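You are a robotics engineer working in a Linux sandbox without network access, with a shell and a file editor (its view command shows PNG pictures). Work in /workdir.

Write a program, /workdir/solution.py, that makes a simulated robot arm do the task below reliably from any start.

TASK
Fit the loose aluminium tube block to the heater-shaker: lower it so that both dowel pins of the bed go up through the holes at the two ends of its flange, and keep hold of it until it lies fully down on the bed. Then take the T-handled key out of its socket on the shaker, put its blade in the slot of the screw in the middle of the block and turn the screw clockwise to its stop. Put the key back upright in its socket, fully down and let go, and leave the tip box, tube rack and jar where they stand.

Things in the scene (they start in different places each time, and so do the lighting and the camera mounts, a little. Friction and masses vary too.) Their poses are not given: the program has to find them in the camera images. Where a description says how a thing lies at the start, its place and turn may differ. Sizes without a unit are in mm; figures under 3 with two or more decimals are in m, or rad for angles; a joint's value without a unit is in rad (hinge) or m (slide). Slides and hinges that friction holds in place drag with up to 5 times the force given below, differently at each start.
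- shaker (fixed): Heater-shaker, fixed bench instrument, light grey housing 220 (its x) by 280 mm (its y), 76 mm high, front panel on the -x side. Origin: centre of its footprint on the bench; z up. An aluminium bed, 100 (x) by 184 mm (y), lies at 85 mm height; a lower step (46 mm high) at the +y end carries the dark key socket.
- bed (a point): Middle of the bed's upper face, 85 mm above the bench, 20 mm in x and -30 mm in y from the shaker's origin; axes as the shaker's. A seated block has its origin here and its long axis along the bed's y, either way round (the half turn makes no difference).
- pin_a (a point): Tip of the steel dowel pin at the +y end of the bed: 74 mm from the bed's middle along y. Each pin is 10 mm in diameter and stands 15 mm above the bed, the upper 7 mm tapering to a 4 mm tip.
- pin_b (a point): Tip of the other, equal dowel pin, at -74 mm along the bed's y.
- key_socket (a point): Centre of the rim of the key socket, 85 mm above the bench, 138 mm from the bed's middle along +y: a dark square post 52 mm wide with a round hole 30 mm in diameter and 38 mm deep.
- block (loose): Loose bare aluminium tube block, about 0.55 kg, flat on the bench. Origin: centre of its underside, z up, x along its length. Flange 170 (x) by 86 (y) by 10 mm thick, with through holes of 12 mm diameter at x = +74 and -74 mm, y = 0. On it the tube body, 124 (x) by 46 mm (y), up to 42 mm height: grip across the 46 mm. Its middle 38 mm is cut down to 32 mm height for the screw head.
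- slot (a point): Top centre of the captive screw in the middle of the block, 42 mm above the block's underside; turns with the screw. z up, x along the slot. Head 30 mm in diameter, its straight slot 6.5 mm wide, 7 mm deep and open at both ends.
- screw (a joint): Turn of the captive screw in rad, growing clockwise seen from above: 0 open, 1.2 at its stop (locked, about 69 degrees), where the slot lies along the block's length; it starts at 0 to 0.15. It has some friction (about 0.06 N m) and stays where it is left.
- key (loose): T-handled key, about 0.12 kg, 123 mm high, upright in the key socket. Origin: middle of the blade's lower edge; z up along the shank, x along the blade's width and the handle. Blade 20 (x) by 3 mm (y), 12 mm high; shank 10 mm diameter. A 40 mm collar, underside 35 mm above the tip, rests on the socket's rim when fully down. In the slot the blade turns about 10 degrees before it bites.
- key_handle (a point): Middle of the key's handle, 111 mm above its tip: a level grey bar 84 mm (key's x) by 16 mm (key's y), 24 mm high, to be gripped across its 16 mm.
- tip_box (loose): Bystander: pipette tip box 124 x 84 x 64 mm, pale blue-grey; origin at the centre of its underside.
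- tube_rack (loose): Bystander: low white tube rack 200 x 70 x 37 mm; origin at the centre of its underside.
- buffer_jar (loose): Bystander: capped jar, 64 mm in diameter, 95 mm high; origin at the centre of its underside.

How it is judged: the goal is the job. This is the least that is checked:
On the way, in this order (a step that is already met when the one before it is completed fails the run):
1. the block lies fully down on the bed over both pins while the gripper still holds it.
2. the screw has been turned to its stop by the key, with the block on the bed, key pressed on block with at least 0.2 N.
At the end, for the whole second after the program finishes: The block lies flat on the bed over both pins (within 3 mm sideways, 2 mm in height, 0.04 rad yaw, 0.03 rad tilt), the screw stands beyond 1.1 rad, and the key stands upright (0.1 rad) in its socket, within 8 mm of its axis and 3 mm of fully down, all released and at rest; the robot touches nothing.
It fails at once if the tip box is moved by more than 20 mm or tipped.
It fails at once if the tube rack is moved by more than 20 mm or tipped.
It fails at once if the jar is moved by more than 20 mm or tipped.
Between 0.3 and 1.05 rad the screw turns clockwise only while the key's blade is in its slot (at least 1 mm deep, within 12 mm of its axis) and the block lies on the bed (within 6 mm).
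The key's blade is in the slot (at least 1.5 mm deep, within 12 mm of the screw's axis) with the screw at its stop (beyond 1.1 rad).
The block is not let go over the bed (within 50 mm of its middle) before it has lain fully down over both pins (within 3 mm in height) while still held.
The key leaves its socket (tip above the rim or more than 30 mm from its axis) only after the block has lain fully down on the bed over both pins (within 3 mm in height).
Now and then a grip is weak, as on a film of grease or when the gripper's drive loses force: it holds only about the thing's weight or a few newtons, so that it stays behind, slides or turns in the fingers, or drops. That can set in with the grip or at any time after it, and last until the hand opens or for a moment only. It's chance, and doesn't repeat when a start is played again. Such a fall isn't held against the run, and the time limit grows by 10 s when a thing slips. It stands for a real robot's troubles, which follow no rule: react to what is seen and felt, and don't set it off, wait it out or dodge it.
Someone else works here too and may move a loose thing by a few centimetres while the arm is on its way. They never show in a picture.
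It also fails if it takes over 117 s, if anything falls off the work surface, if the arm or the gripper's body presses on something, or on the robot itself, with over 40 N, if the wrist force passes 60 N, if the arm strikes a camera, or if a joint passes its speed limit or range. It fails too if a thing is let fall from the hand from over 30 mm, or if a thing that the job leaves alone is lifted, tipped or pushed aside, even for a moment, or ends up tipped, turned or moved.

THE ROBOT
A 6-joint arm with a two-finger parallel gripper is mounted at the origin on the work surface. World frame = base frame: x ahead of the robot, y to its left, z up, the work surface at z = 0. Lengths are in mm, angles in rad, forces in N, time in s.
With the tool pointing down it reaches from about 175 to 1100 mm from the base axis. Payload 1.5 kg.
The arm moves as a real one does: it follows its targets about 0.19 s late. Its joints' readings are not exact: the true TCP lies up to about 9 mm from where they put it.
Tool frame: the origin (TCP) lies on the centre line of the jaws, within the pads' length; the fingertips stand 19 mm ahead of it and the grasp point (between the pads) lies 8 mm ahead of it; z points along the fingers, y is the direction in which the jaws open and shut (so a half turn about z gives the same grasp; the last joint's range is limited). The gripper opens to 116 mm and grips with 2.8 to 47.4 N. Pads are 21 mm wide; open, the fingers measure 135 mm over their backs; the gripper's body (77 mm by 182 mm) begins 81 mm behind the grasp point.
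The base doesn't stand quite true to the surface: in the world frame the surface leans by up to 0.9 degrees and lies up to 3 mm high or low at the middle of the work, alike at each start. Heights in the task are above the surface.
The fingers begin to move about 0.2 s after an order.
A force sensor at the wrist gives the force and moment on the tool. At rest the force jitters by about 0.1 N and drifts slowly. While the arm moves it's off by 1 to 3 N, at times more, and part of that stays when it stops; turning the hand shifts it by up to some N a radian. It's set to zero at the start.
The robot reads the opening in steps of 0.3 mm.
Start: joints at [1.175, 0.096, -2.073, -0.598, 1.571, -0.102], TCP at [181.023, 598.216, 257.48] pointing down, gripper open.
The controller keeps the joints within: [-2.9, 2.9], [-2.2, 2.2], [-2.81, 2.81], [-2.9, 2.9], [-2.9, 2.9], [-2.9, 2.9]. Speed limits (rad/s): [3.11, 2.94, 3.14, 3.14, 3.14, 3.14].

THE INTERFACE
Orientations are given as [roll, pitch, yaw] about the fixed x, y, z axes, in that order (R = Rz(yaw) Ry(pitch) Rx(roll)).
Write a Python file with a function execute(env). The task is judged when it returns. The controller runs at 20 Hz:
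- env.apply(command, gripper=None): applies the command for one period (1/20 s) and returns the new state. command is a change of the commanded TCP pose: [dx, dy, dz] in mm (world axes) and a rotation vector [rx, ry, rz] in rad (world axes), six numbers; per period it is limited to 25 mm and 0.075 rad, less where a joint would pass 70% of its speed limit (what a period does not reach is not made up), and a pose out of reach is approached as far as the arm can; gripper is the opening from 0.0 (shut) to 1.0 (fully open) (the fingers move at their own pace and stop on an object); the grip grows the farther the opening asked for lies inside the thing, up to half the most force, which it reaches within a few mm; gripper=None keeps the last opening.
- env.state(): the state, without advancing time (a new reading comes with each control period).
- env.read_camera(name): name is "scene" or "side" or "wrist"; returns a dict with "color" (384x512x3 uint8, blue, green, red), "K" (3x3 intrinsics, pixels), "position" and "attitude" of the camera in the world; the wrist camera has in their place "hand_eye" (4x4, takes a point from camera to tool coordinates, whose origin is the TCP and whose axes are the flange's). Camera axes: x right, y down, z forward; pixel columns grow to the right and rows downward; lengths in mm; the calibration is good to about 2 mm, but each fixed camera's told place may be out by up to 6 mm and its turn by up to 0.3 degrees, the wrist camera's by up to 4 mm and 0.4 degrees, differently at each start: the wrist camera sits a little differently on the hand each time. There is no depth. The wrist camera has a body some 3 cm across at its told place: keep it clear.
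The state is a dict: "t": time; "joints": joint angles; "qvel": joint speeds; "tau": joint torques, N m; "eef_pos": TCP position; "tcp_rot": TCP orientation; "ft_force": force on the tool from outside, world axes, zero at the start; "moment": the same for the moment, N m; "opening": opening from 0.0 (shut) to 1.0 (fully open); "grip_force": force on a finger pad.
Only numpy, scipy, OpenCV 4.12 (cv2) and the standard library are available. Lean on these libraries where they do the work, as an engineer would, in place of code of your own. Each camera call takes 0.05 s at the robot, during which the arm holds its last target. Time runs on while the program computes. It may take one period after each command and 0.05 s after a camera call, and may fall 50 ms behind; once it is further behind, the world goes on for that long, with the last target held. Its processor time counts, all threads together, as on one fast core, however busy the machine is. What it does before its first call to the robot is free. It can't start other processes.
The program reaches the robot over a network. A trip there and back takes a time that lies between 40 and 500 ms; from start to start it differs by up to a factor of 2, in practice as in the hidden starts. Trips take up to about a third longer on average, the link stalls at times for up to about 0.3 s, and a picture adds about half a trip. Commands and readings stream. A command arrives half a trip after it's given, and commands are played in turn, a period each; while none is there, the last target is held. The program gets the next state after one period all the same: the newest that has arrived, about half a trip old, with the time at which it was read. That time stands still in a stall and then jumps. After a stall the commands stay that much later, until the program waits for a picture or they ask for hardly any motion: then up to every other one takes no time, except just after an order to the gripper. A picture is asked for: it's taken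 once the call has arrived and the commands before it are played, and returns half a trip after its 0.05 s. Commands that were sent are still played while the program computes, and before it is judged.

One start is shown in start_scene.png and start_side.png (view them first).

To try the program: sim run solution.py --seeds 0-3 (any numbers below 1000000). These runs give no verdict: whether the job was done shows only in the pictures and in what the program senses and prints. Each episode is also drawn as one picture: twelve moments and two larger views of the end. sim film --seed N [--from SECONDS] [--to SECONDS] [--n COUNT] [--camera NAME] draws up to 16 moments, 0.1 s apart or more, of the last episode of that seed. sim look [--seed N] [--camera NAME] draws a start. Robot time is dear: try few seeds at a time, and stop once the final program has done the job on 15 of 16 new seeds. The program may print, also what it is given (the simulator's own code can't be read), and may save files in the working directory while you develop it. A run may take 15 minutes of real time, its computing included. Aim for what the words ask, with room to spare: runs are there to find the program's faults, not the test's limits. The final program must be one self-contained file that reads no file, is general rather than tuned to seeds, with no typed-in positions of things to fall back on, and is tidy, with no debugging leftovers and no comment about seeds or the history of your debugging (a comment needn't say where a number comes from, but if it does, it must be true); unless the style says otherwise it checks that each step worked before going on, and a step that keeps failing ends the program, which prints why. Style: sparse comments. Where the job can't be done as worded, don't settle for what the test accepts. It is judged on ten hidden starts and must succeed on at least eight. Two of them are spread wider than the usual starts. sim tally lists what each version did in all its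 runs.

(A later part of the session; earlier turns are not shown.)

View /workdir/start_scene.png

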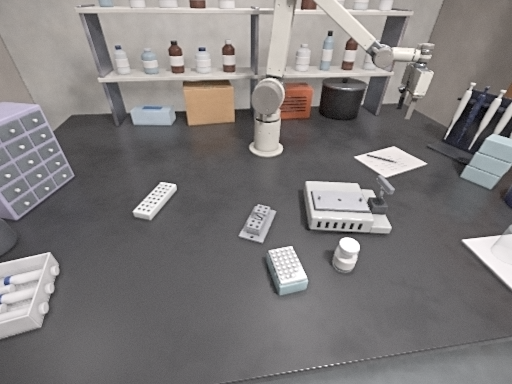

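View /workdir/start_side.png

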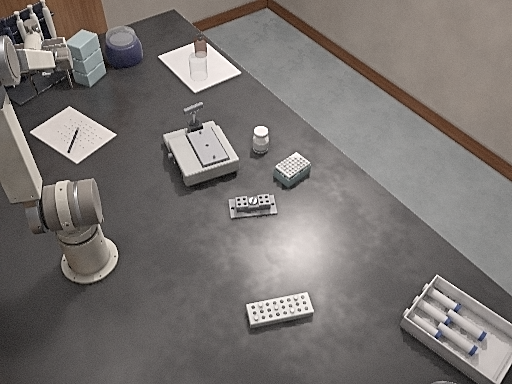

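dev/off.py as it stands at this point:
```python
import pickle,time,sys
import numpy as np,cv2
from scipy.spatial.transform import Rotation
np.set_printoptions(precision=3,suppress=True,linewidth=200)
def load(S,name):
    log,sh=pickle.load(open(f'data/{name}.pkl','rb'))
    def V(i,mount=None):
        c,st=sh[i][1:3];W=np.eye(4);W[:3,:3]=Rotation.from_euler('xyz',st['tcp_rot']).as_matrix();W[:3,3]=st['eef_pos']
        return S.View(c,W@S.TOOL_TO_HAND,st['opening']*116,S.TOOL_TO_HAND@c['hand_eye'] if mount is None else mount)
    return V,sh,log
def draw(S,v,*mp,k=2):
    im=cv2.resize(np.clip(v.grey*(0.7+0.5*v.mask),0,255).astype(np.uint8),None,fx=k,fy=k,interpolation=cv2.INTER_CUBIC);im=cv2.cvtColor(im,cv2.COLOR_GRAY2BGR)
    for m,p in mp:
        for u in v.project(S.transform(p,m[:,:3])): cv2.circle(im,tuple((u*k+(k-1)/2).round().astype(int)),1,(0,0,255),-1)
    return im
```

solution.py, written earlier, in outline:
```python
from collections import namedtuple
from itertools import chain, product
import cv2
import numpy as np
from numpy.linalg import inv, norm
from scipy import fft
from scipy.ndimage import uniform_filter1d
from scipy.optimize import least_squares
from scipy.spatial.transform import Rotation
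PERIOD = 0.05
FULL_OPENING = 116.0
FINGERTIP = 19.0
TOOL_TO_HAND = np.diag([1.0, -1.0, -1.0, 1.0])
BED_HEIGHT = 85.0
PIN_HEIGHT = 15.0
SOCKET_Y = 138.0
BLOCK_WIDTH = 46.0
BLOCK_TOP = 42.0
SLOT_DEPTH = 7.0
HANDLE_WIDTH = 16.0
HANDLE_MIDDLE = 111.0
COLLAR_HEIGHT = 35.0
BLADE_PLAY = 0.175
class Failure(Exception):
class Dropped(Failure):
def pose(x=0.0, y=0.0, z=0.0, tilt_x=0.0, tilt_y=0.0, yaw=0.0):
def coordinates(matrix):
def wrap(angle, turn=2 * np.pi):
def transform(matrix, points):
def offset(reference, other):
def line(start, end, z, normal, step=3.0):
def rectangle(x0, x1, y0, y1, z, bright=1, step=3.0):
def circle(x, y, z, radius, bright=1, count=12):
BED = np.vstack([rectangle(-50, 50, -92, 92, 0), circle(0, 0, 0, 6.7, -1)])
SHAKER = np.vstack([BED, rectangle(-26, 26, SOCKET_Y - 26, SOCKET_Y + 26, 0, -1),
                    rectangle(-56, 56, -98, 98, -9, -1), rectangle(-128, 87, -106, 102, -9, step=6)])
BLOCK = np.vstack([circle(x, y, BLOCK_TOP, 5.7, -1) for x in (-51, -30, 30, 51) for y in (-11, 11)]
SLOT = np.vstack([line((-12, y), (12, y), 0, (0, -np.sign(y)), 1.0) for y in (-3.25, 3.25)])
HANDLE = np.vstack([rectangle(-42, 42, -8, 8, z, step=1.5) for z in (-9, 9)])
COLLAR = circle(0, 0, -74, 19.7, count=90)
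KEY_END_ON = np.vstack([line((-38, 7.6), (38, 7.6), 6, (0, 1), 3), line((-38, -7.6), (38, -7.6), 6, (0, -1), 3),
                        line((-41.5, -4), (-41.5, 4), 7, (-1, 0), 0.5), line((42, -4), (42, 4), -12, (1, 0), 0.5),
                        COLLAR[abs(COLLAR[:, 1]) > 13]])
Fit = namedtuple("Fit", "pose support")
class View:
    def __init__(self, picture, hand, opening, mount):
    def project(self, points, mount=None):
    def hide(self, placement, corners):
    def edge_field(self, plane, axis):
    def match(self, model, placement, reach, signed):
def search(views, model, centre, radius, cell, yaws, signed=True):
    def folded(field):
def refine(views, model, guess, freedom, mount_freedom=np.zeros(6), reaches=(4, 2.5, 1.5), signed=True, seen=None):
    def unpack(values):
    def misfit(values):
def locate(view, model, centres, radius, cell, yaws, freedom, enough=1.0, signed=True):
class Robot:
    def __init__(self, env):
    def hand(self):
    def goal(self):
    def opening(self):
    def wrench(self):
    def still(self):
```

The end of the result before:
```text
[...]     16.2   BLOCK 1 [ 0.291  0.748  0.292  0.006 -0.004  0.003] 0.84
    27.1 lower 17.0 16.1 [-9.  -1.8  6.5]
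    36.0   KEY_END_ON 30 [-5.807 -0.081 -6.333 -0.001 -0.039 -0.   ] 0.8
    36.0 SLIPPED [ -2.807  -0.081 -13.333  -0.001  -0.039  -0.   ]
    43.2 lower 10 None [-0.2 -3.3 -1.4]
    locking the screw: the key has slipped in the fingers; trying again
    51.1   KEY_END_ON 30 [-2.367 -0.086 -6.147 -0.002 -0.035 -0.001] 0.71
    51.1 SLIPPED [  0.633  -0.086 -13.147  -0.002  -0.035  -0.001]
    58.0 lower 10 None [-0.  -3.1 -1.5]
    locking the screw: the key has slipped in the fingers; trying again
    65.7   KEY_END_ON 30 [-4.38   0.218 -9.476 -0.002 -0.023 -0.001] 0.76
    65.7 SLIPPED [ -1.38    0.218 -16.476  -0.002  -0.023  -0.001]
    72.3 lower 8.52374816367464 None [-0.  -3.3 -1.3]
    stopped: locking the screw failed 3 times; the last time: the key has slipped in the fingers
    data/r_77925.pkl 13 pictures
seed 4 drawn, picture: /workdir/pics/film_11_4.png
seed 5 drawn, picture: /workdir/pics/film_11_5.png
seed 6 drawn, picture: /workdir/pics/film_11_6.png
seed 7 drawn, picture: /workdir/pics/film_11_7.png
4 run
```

```bash
cd /workdir; cat > dev/keys.py <<'E'
from off import *
sys.path.insert(0,'.')
import solution as S
from solution import *
def calib(n):
    V,sh,log=load(S,n);v=V(0)
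    rough=locate(v,SHAKER,[pose(*v.hand[:2,3],85)],420,4,FULL_TURN,LEVEL).pose
    vs=[V(1),V(2)];seen=[refine([v],BED,search([v],SHAKER,rough,25,2,[0]),LEVEL).pose for v in vs]
    f=refine(vs,BED,seen[0],LEVEL,[3,3,0,.004,.004,0],(1.5,1.5),seen=seen);return V,sh,f.pose,vs[0].mount
if __name__=='__main__':
  rows=[]
  for n in sys.argv[1:]:
    V,sh,bed,m=calib('r_'+n);o=[]
    for i,s in enumerate(sh):
        if abs(s[2]['opening']*116-16)<1.5 and len(o)<6:
            v=V(i,m);g=v.hand@KEY_GRASP;u=v.project(g[None,:3,3])[0,0]
            a=draw(S,v,(KEY_END_ON,g),k=3)[400:960,int(u*3)-130:int(u*3)+130].copy();cv2.putText(a,'%s %d'%(n,s[2]['t']),(5,20),0,.6,(0,255,255));o.append(a)
    while len(o)<6:o.append(o[0]*0)
    rows.append(np.hstack(o))
  cv2.imwrite('m1.png',np.vstack(rows))
E
OMP_NUM_THREADS=1 python3 dev/keys.py 79278 74202 78829 77925
```

View /workdir/m1.png

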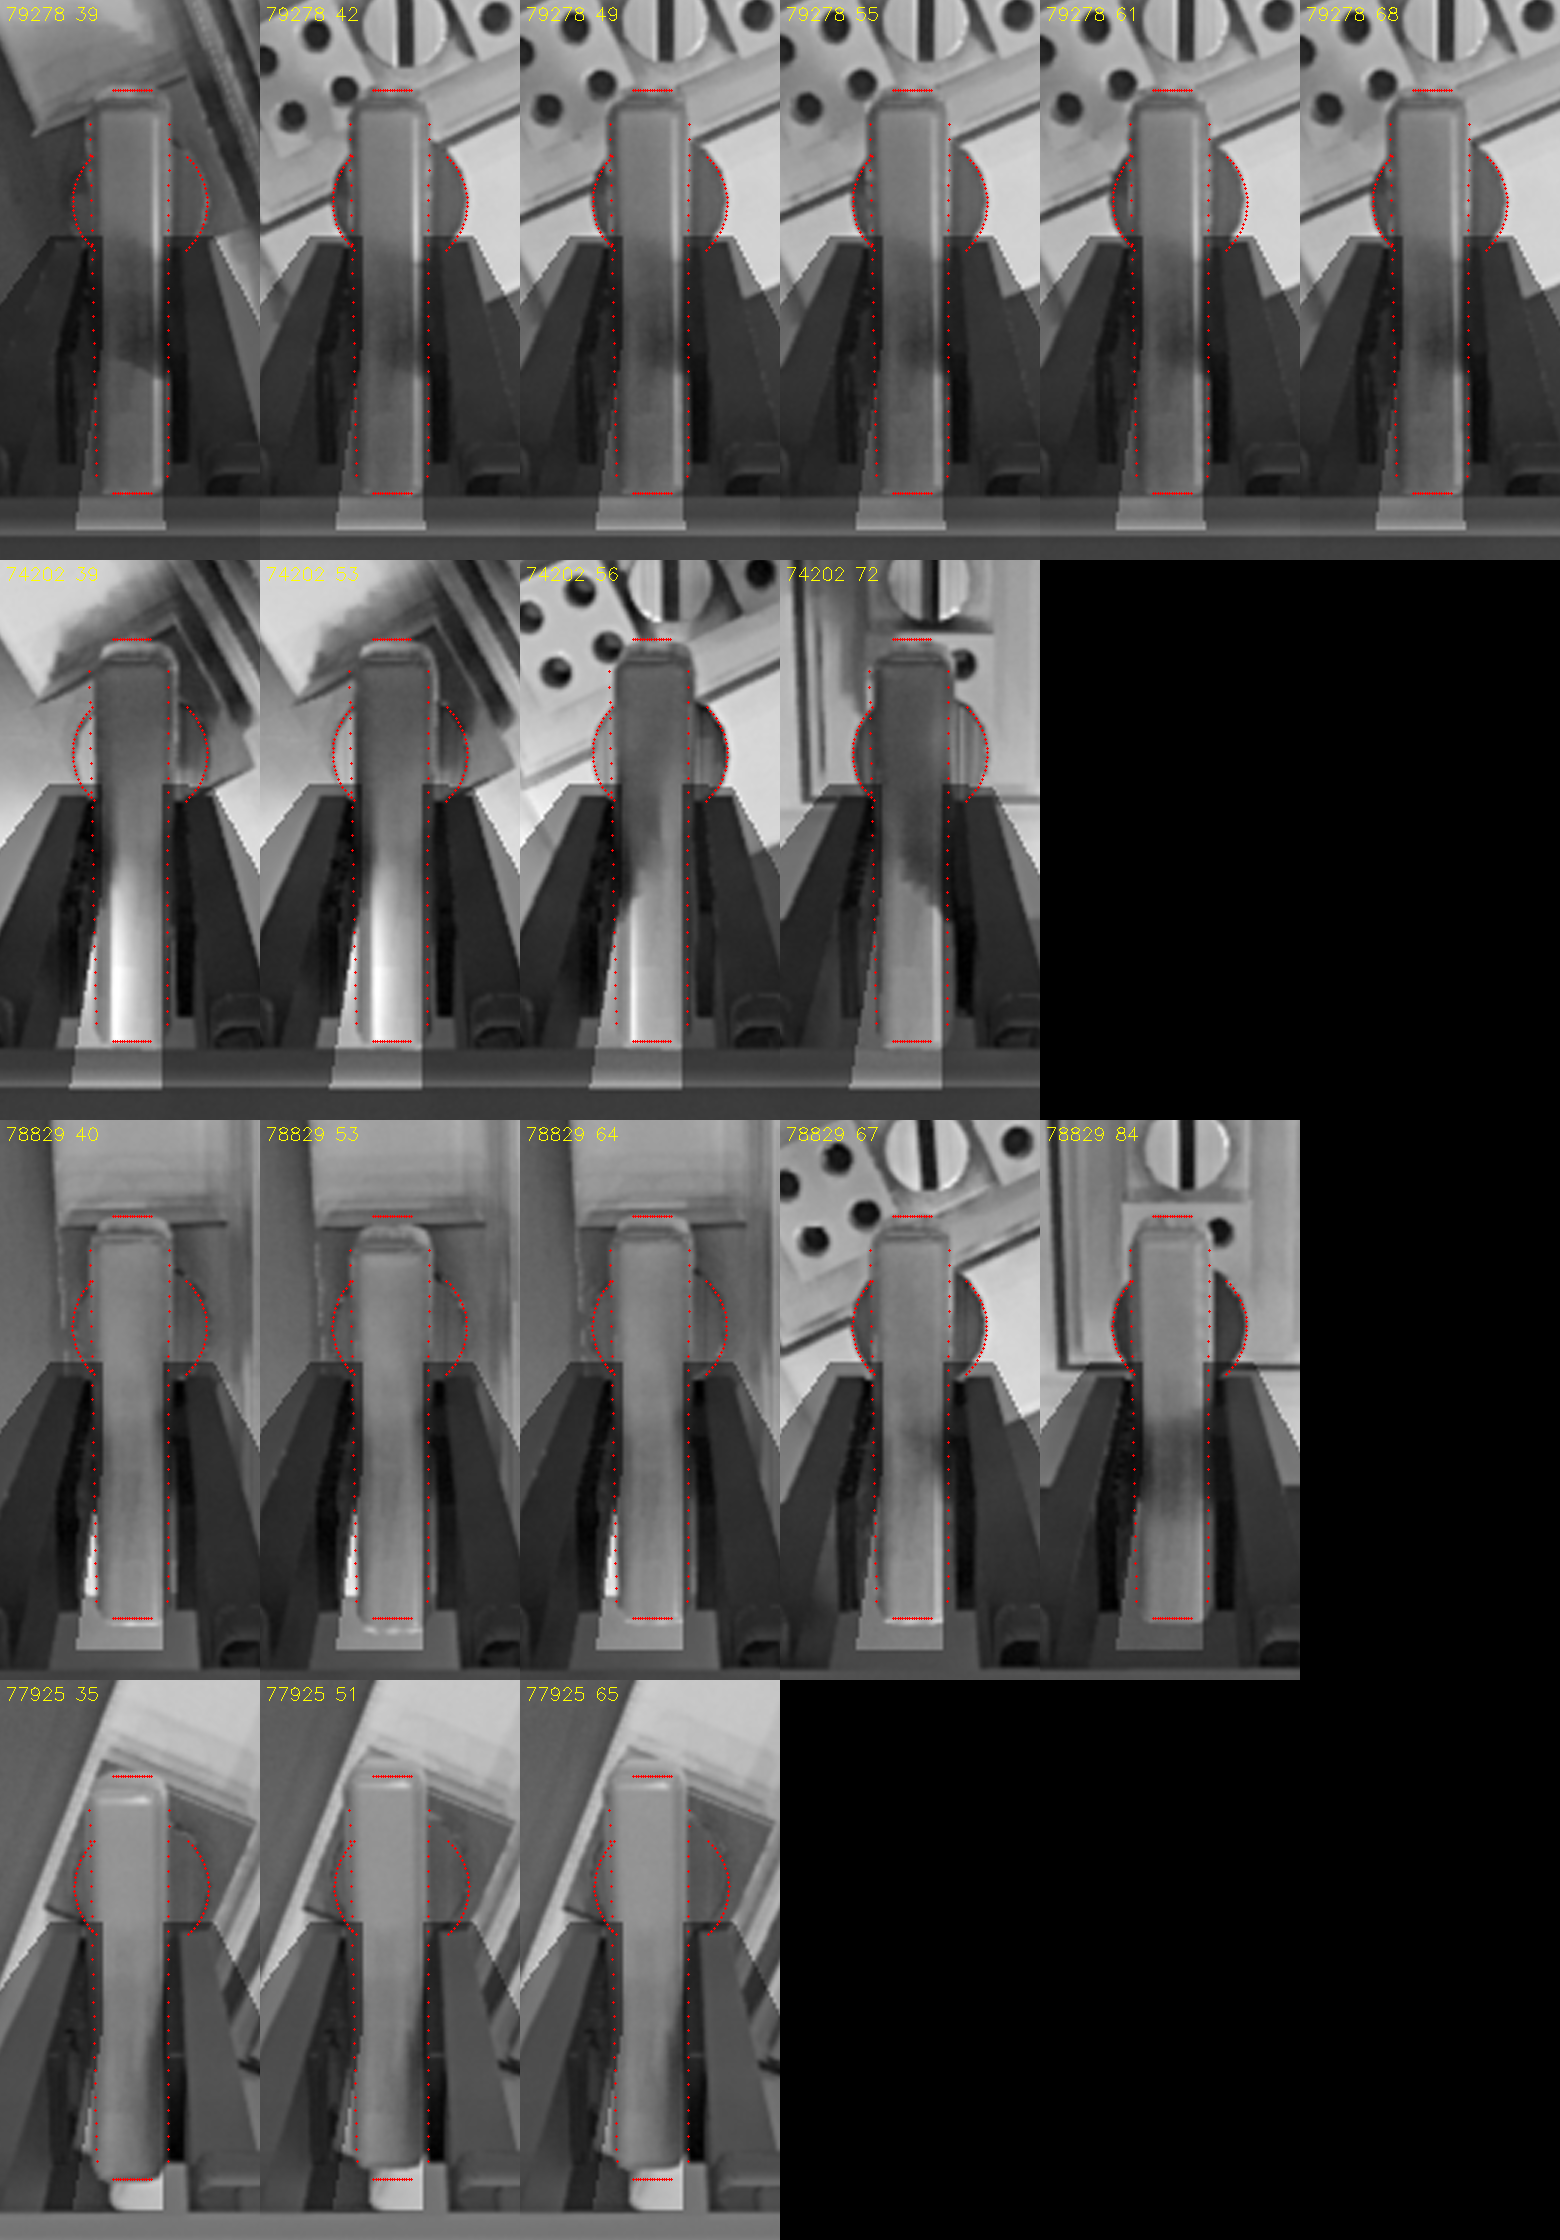

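```bash
cd /workdir; cat > dev/t9.py <<'E'
from keys import *
runs=['r_81112','r_78479','r_72546','r_78659','r_79278','r_74202','r_78829','r_77925']
C={n:calib(n) for n in runs}
A=[];b=[]
for n,(V,sh,bed,m) in C.items():
    g=np.mean([cv2.cvtColor(s[1]['color'],cv2.COLOR_BGR2GRAY).astype(float) for s in sh[:4]],0)
    d=np.abs(np.diff(np.array([cv2.cvtColor(s[1]['color'],cv2.COLOR_BGR2GRAY)[280:345,200:300].astype(float).mean(1) for s in sh[:4]]),axis=1))
    d=np.median(d,0);r=280.5+np.flatnonzero(d>0.4*d.max())[0]
    K=sh[0][1]['K'];ray=m[:3,:3]@[0,(r-K[1,2])/K[0,0],1];o=m[:3,3]
    print(n,r,o,K[0,0].round(1),[round(o[0]+ray[0]*(z-o[2])/ray[2],1) for z in (73,100,120)], coordinates(inv(V(0).mount)@m))
old=View.match
def mk(th):
    def match(self,model,placement,reach,signed):
        if signed:
            to=(inv(placement)@self.hand@self.mount)[:3,3]-model[:,:3]
            model=model[(to*model[:,3:]).sum(1)<th*to[:,2]]
        return old(self,model,placement,reach,signed)
    return match
B2=np.vstack([BLOCK,circle(74,0,10,6,-1,16),circle(-74,0,10,6,-1,16)])
for th,B in ((9,BLOCK),(.15,BLOCK),(.15,B2)):
  View.match=mk(th);print(th,len(B))
  for n,(V,sh,bed,m) in C.items():
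    ii=[i for i,s in enumerate(sh) if abs(s[2]['opening']*116-46)<1.5][:3];o=[]
    v=V(ii[0]-1,m);f=locate(v,B,[v.hand@pose(z=-85)],20,2,[0],TILTED);z0=f.pose[2,3];t=offset(bed,f.pose)
    for i in ii:
        v=V(i,m);f=locate(v,B,[v.hand@pose(z=-36)],6,1.5,[0],[3,3,3,.003,.01,.01]);c=offset(v.hand,f.pose);o.append('%6.2f %5.2f %6.2f %6.3f (%.2f)'%(*c[:3],c[4],f.support))
    print(n,t[2:5],' | '.join(o))
E
OMP_NUM_THREADS=1 python3 dev/t9.py
```

```text
r_81112 318.5 [ 72.518  -6.441 160.401] 285.0 [np.float64(5.5), np.float64(26.2), np.float64(41.5)] [ 0.5   -3.511  0.     0.001 -0.    -0.   ]
r_78479 329.5 [ 71.398  -9.538 160.674] 285.0 [np.float64(-0.6), np.float64(21.6), np.float64(38.0)] [ 3.592 -2.355  0.    -0.     0.001  0.   ]
r_72546 315.5 [ 73.278  -5.877 160.22 ] 285.0 [np.float64(7.4), np.float64(27.8), np.float64(42.9)] [-0.076 -4.294 -0.     0.    -0.003  0.   ]
r_78659 311.5 [ 69.867  -6.358 161.047] 285.0 [np.float64(5.3), np.float64(25.1), np.float64(39.8)] [ 0.411 -0.783  0.     0.002  0.    -0.   ]
r_79278 311.5 [ 69.86   -5.917 161.049] 285.0 [np.float64(4.9), np.float64(24.8), np.float64(39.6)] [-0.029 -0.776 -0.    -0.001  0.001 -0.   ]
r_74202 295.5 [ 68.049  -6.344 161.492] 285.0 [np.float64(8.8), np.float64(26.9), np.float64(40.3)] [ 0.388  1.088 -0.    -0.004 -0.002  0.   ]
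r_78829 331.5 [ 70.778  -5.692 160.825] 285.0 [np.float64(-2.1), np.float64(20.3), np.float64(36.9)] [-0.255 -1.722 -0.     0.001 -0.002 -0.   ]
r_77925 310.5 [ 70.629  -6.945 160.86 ] 285.0 [np.float64(6.5), np.float64(26.2), np.float64(40.8)] [ 0.997 -1.568 -0.     0.002 -0.002  0.   ]
9 330
r_81112 [-85.155  -0.005   0.005]  -0.48 -1.29 -34.04 -0.003 (0.89) |  -0.94 -1.45 -34.24  0.005 (0.73)
r_78479 [-86.28    0.004  -0.009]   1.12 -0.65 -34.96 -0.005 (0.81) |   1.04 -0.84 -34.96  0.004 (0.76) |   1.10 -0.73 -34.87  0.003 (0.81)
r_72546 [-84.801   0.009  -0.001]   0.03  0.13 -35.83 -0.008 (0.81) |   0.90 -0.09 -34.96 -0.017 (0.68) |  -0.12  0.29 -36.25 -0.011 (0.72)
r_78659 [-83.778   0.007  -0.002]  -0.86 -0.26 -35.73 -0.008 (0.83) |  -1.02 -0.22 -35.70 -0.005 (0.74) |  -1.11 -0.02 -35.84 -0.004 (0.82)
r_79278 [-86.254   0.009   0.001]   1.13  0.23 -34.85 -0.008 (0.82) |   0.88  0.26 -34.92 -0.003 (0.77) |   0.88  0.19 -34.87 -0.003 (0.78)
r_74202 [-88.584   0.015  -0.002]   2.84 -0.56 -33.50 -0.000 (0.79) |   2.74 -0.76 -33.72  0.003 (0.76) |   2.64 -0.72 -33.92  0.004 (0.75)
r_78829 [-87.169   0.015  -0.008]   0.64 -0.14 -35.39 -0.015 (0.81) |   0.21 -0.21 -35.55 -0.003 (0.79) |   0.44 -0.18 -35.56 -0.014 (0.78)
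r_77925 [-86.69    0.013  -0.005]   0.28  0.76 -35.69 -0.004 (0.85) |  -0.39  0.77 -35.98  0.007 (0.82) |  -0.27  0.85 -35.99  0.002 (0.80)
0.15 330
r_81112 [-85.074  -0.005   0.004]  -0.45 -1.27 -34.18 -0.003 (0.76) |  -0.93 -1.45 -34.26  0.009 (0.62)
r_78479 [-86.296   0.004  -0.009]   1.16 -0.66 -35.18 -0.006 (0.69) |   1.06 -0.83 -35.17  0.006 (0.65) |   1.11 -0.75 -35.02  0.004 (0.71)
r_72546 [-84.706   0.008  -0.001]  -0.05  0.16 -35.31 -0.001 (0.67) |  -0.26 -0.30 -33.39  0.015 (0.64) |  -0.10  0.28 -36.13 -0.006 (0.58)
r_78659 [-83.725   0.006  -0.002]  -0.91 -0.28 -35.50 -0.004 (0.73) |  -1.00 -0.21 -35.73 -0.004 (0.62) |  -1.07 -0.01 -36.08 -0.004 (0.73)
r_79278 [-86.219   0.009   0.001]   1.15  0.24 -34.91 -0.008 (0.71) |   0.86  0.25 -34.81 -0.000 (0.64) |   0.81  0.17 -34.38  0.003 (0.65)
r_74202 [-88.416   0.014  -0.003]   2.82 -0.54 -33.33  0.002 (0.72) |   2.73 -0.74 -33.65  0.005 (0.67) |   2.65 -0.70 -33.96  0.005 (0.67)
r_78829 [-87.087   0.015  -0.008]   0.65 -0.14 -35.45 -0.013 (0.68) |   0.17 -0.19 -35.36 -0.000 (0.70) |   0.42 -0.18 -35.44 -0.012 (0.65)
r_77925 [-86.598   0.013  -0.005]   0.30  0.73 -35.92 -0.004 (0.74) |  -0.41  0.79 -36.05  0.008 (0.70) |  -0.28  0.86 -36.03  0.005 (0.67)
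0.15 362
r_81112 [-85.065  -0.005   0.004]  -0.40 -1.27 -34.16 -0.004 (0.75) |  -0.68 -1.47 -34.05  0.006 (0.59)
r_78479 [-86.287   0.004  -0.009]   1.18 -0.66 -35.18 -0.006 (0.68) |   1.10 -0.82 -35.16  0.005 (0.63) |   1.12 -0.73 -35.02  0.004 (0.69)
r_72546 [-84.727   0.008  -0.001]   0.05  0.14 -35.41 -0.003 (0.69) |   0.23 -0.31 -33.66  0.005 (0.57) |  -0.07  0.26 -36.06 -0.004 (0.58)
r_78659 [-83.712   0.006  -0.002]  -0.83 -0.27 -35.54 -0.005 (0.72) |  -0.95 -0.28 -35.61 -0.004 (0.59) |  -1.05 -0.01 -36.11 -0.004 (0.73)
r_79278 [-86.229   0.009   0.001]   1.17  0.24 -34.93 -0.008 (0.70) |   0.93  0.24 -34.86 -0.002 (0.64) |   0.94  0.17 -34.49 -0.000 (0.61)
r_74202 [-88.433   0.014  -0.003]   2.81 -0.53 -33.18  0.003 (0.69) |   2.66 -0.70 -33.23  0.008 (0.64) |   2.69 -0.69 -33.87  0.004 (0.66)
r_78829 [-87.096   0.015  -0.008]   0.68 -0.14 -35.43 -0.013 (0.70) |   0.20 -0.19 -35.37 -0.001 (0.69) |   0.44 -0.18 -35.46 -0.013 (0.64)
r_77925 [-86.614   0.013  -0.005]   0.34  0.74 -35.88 -0.005 (0.74) |  -0.37  0.78 -36.09  0.008 (0.69) |  -0.26  0.84 -36.09  0.004 (0.66)
```

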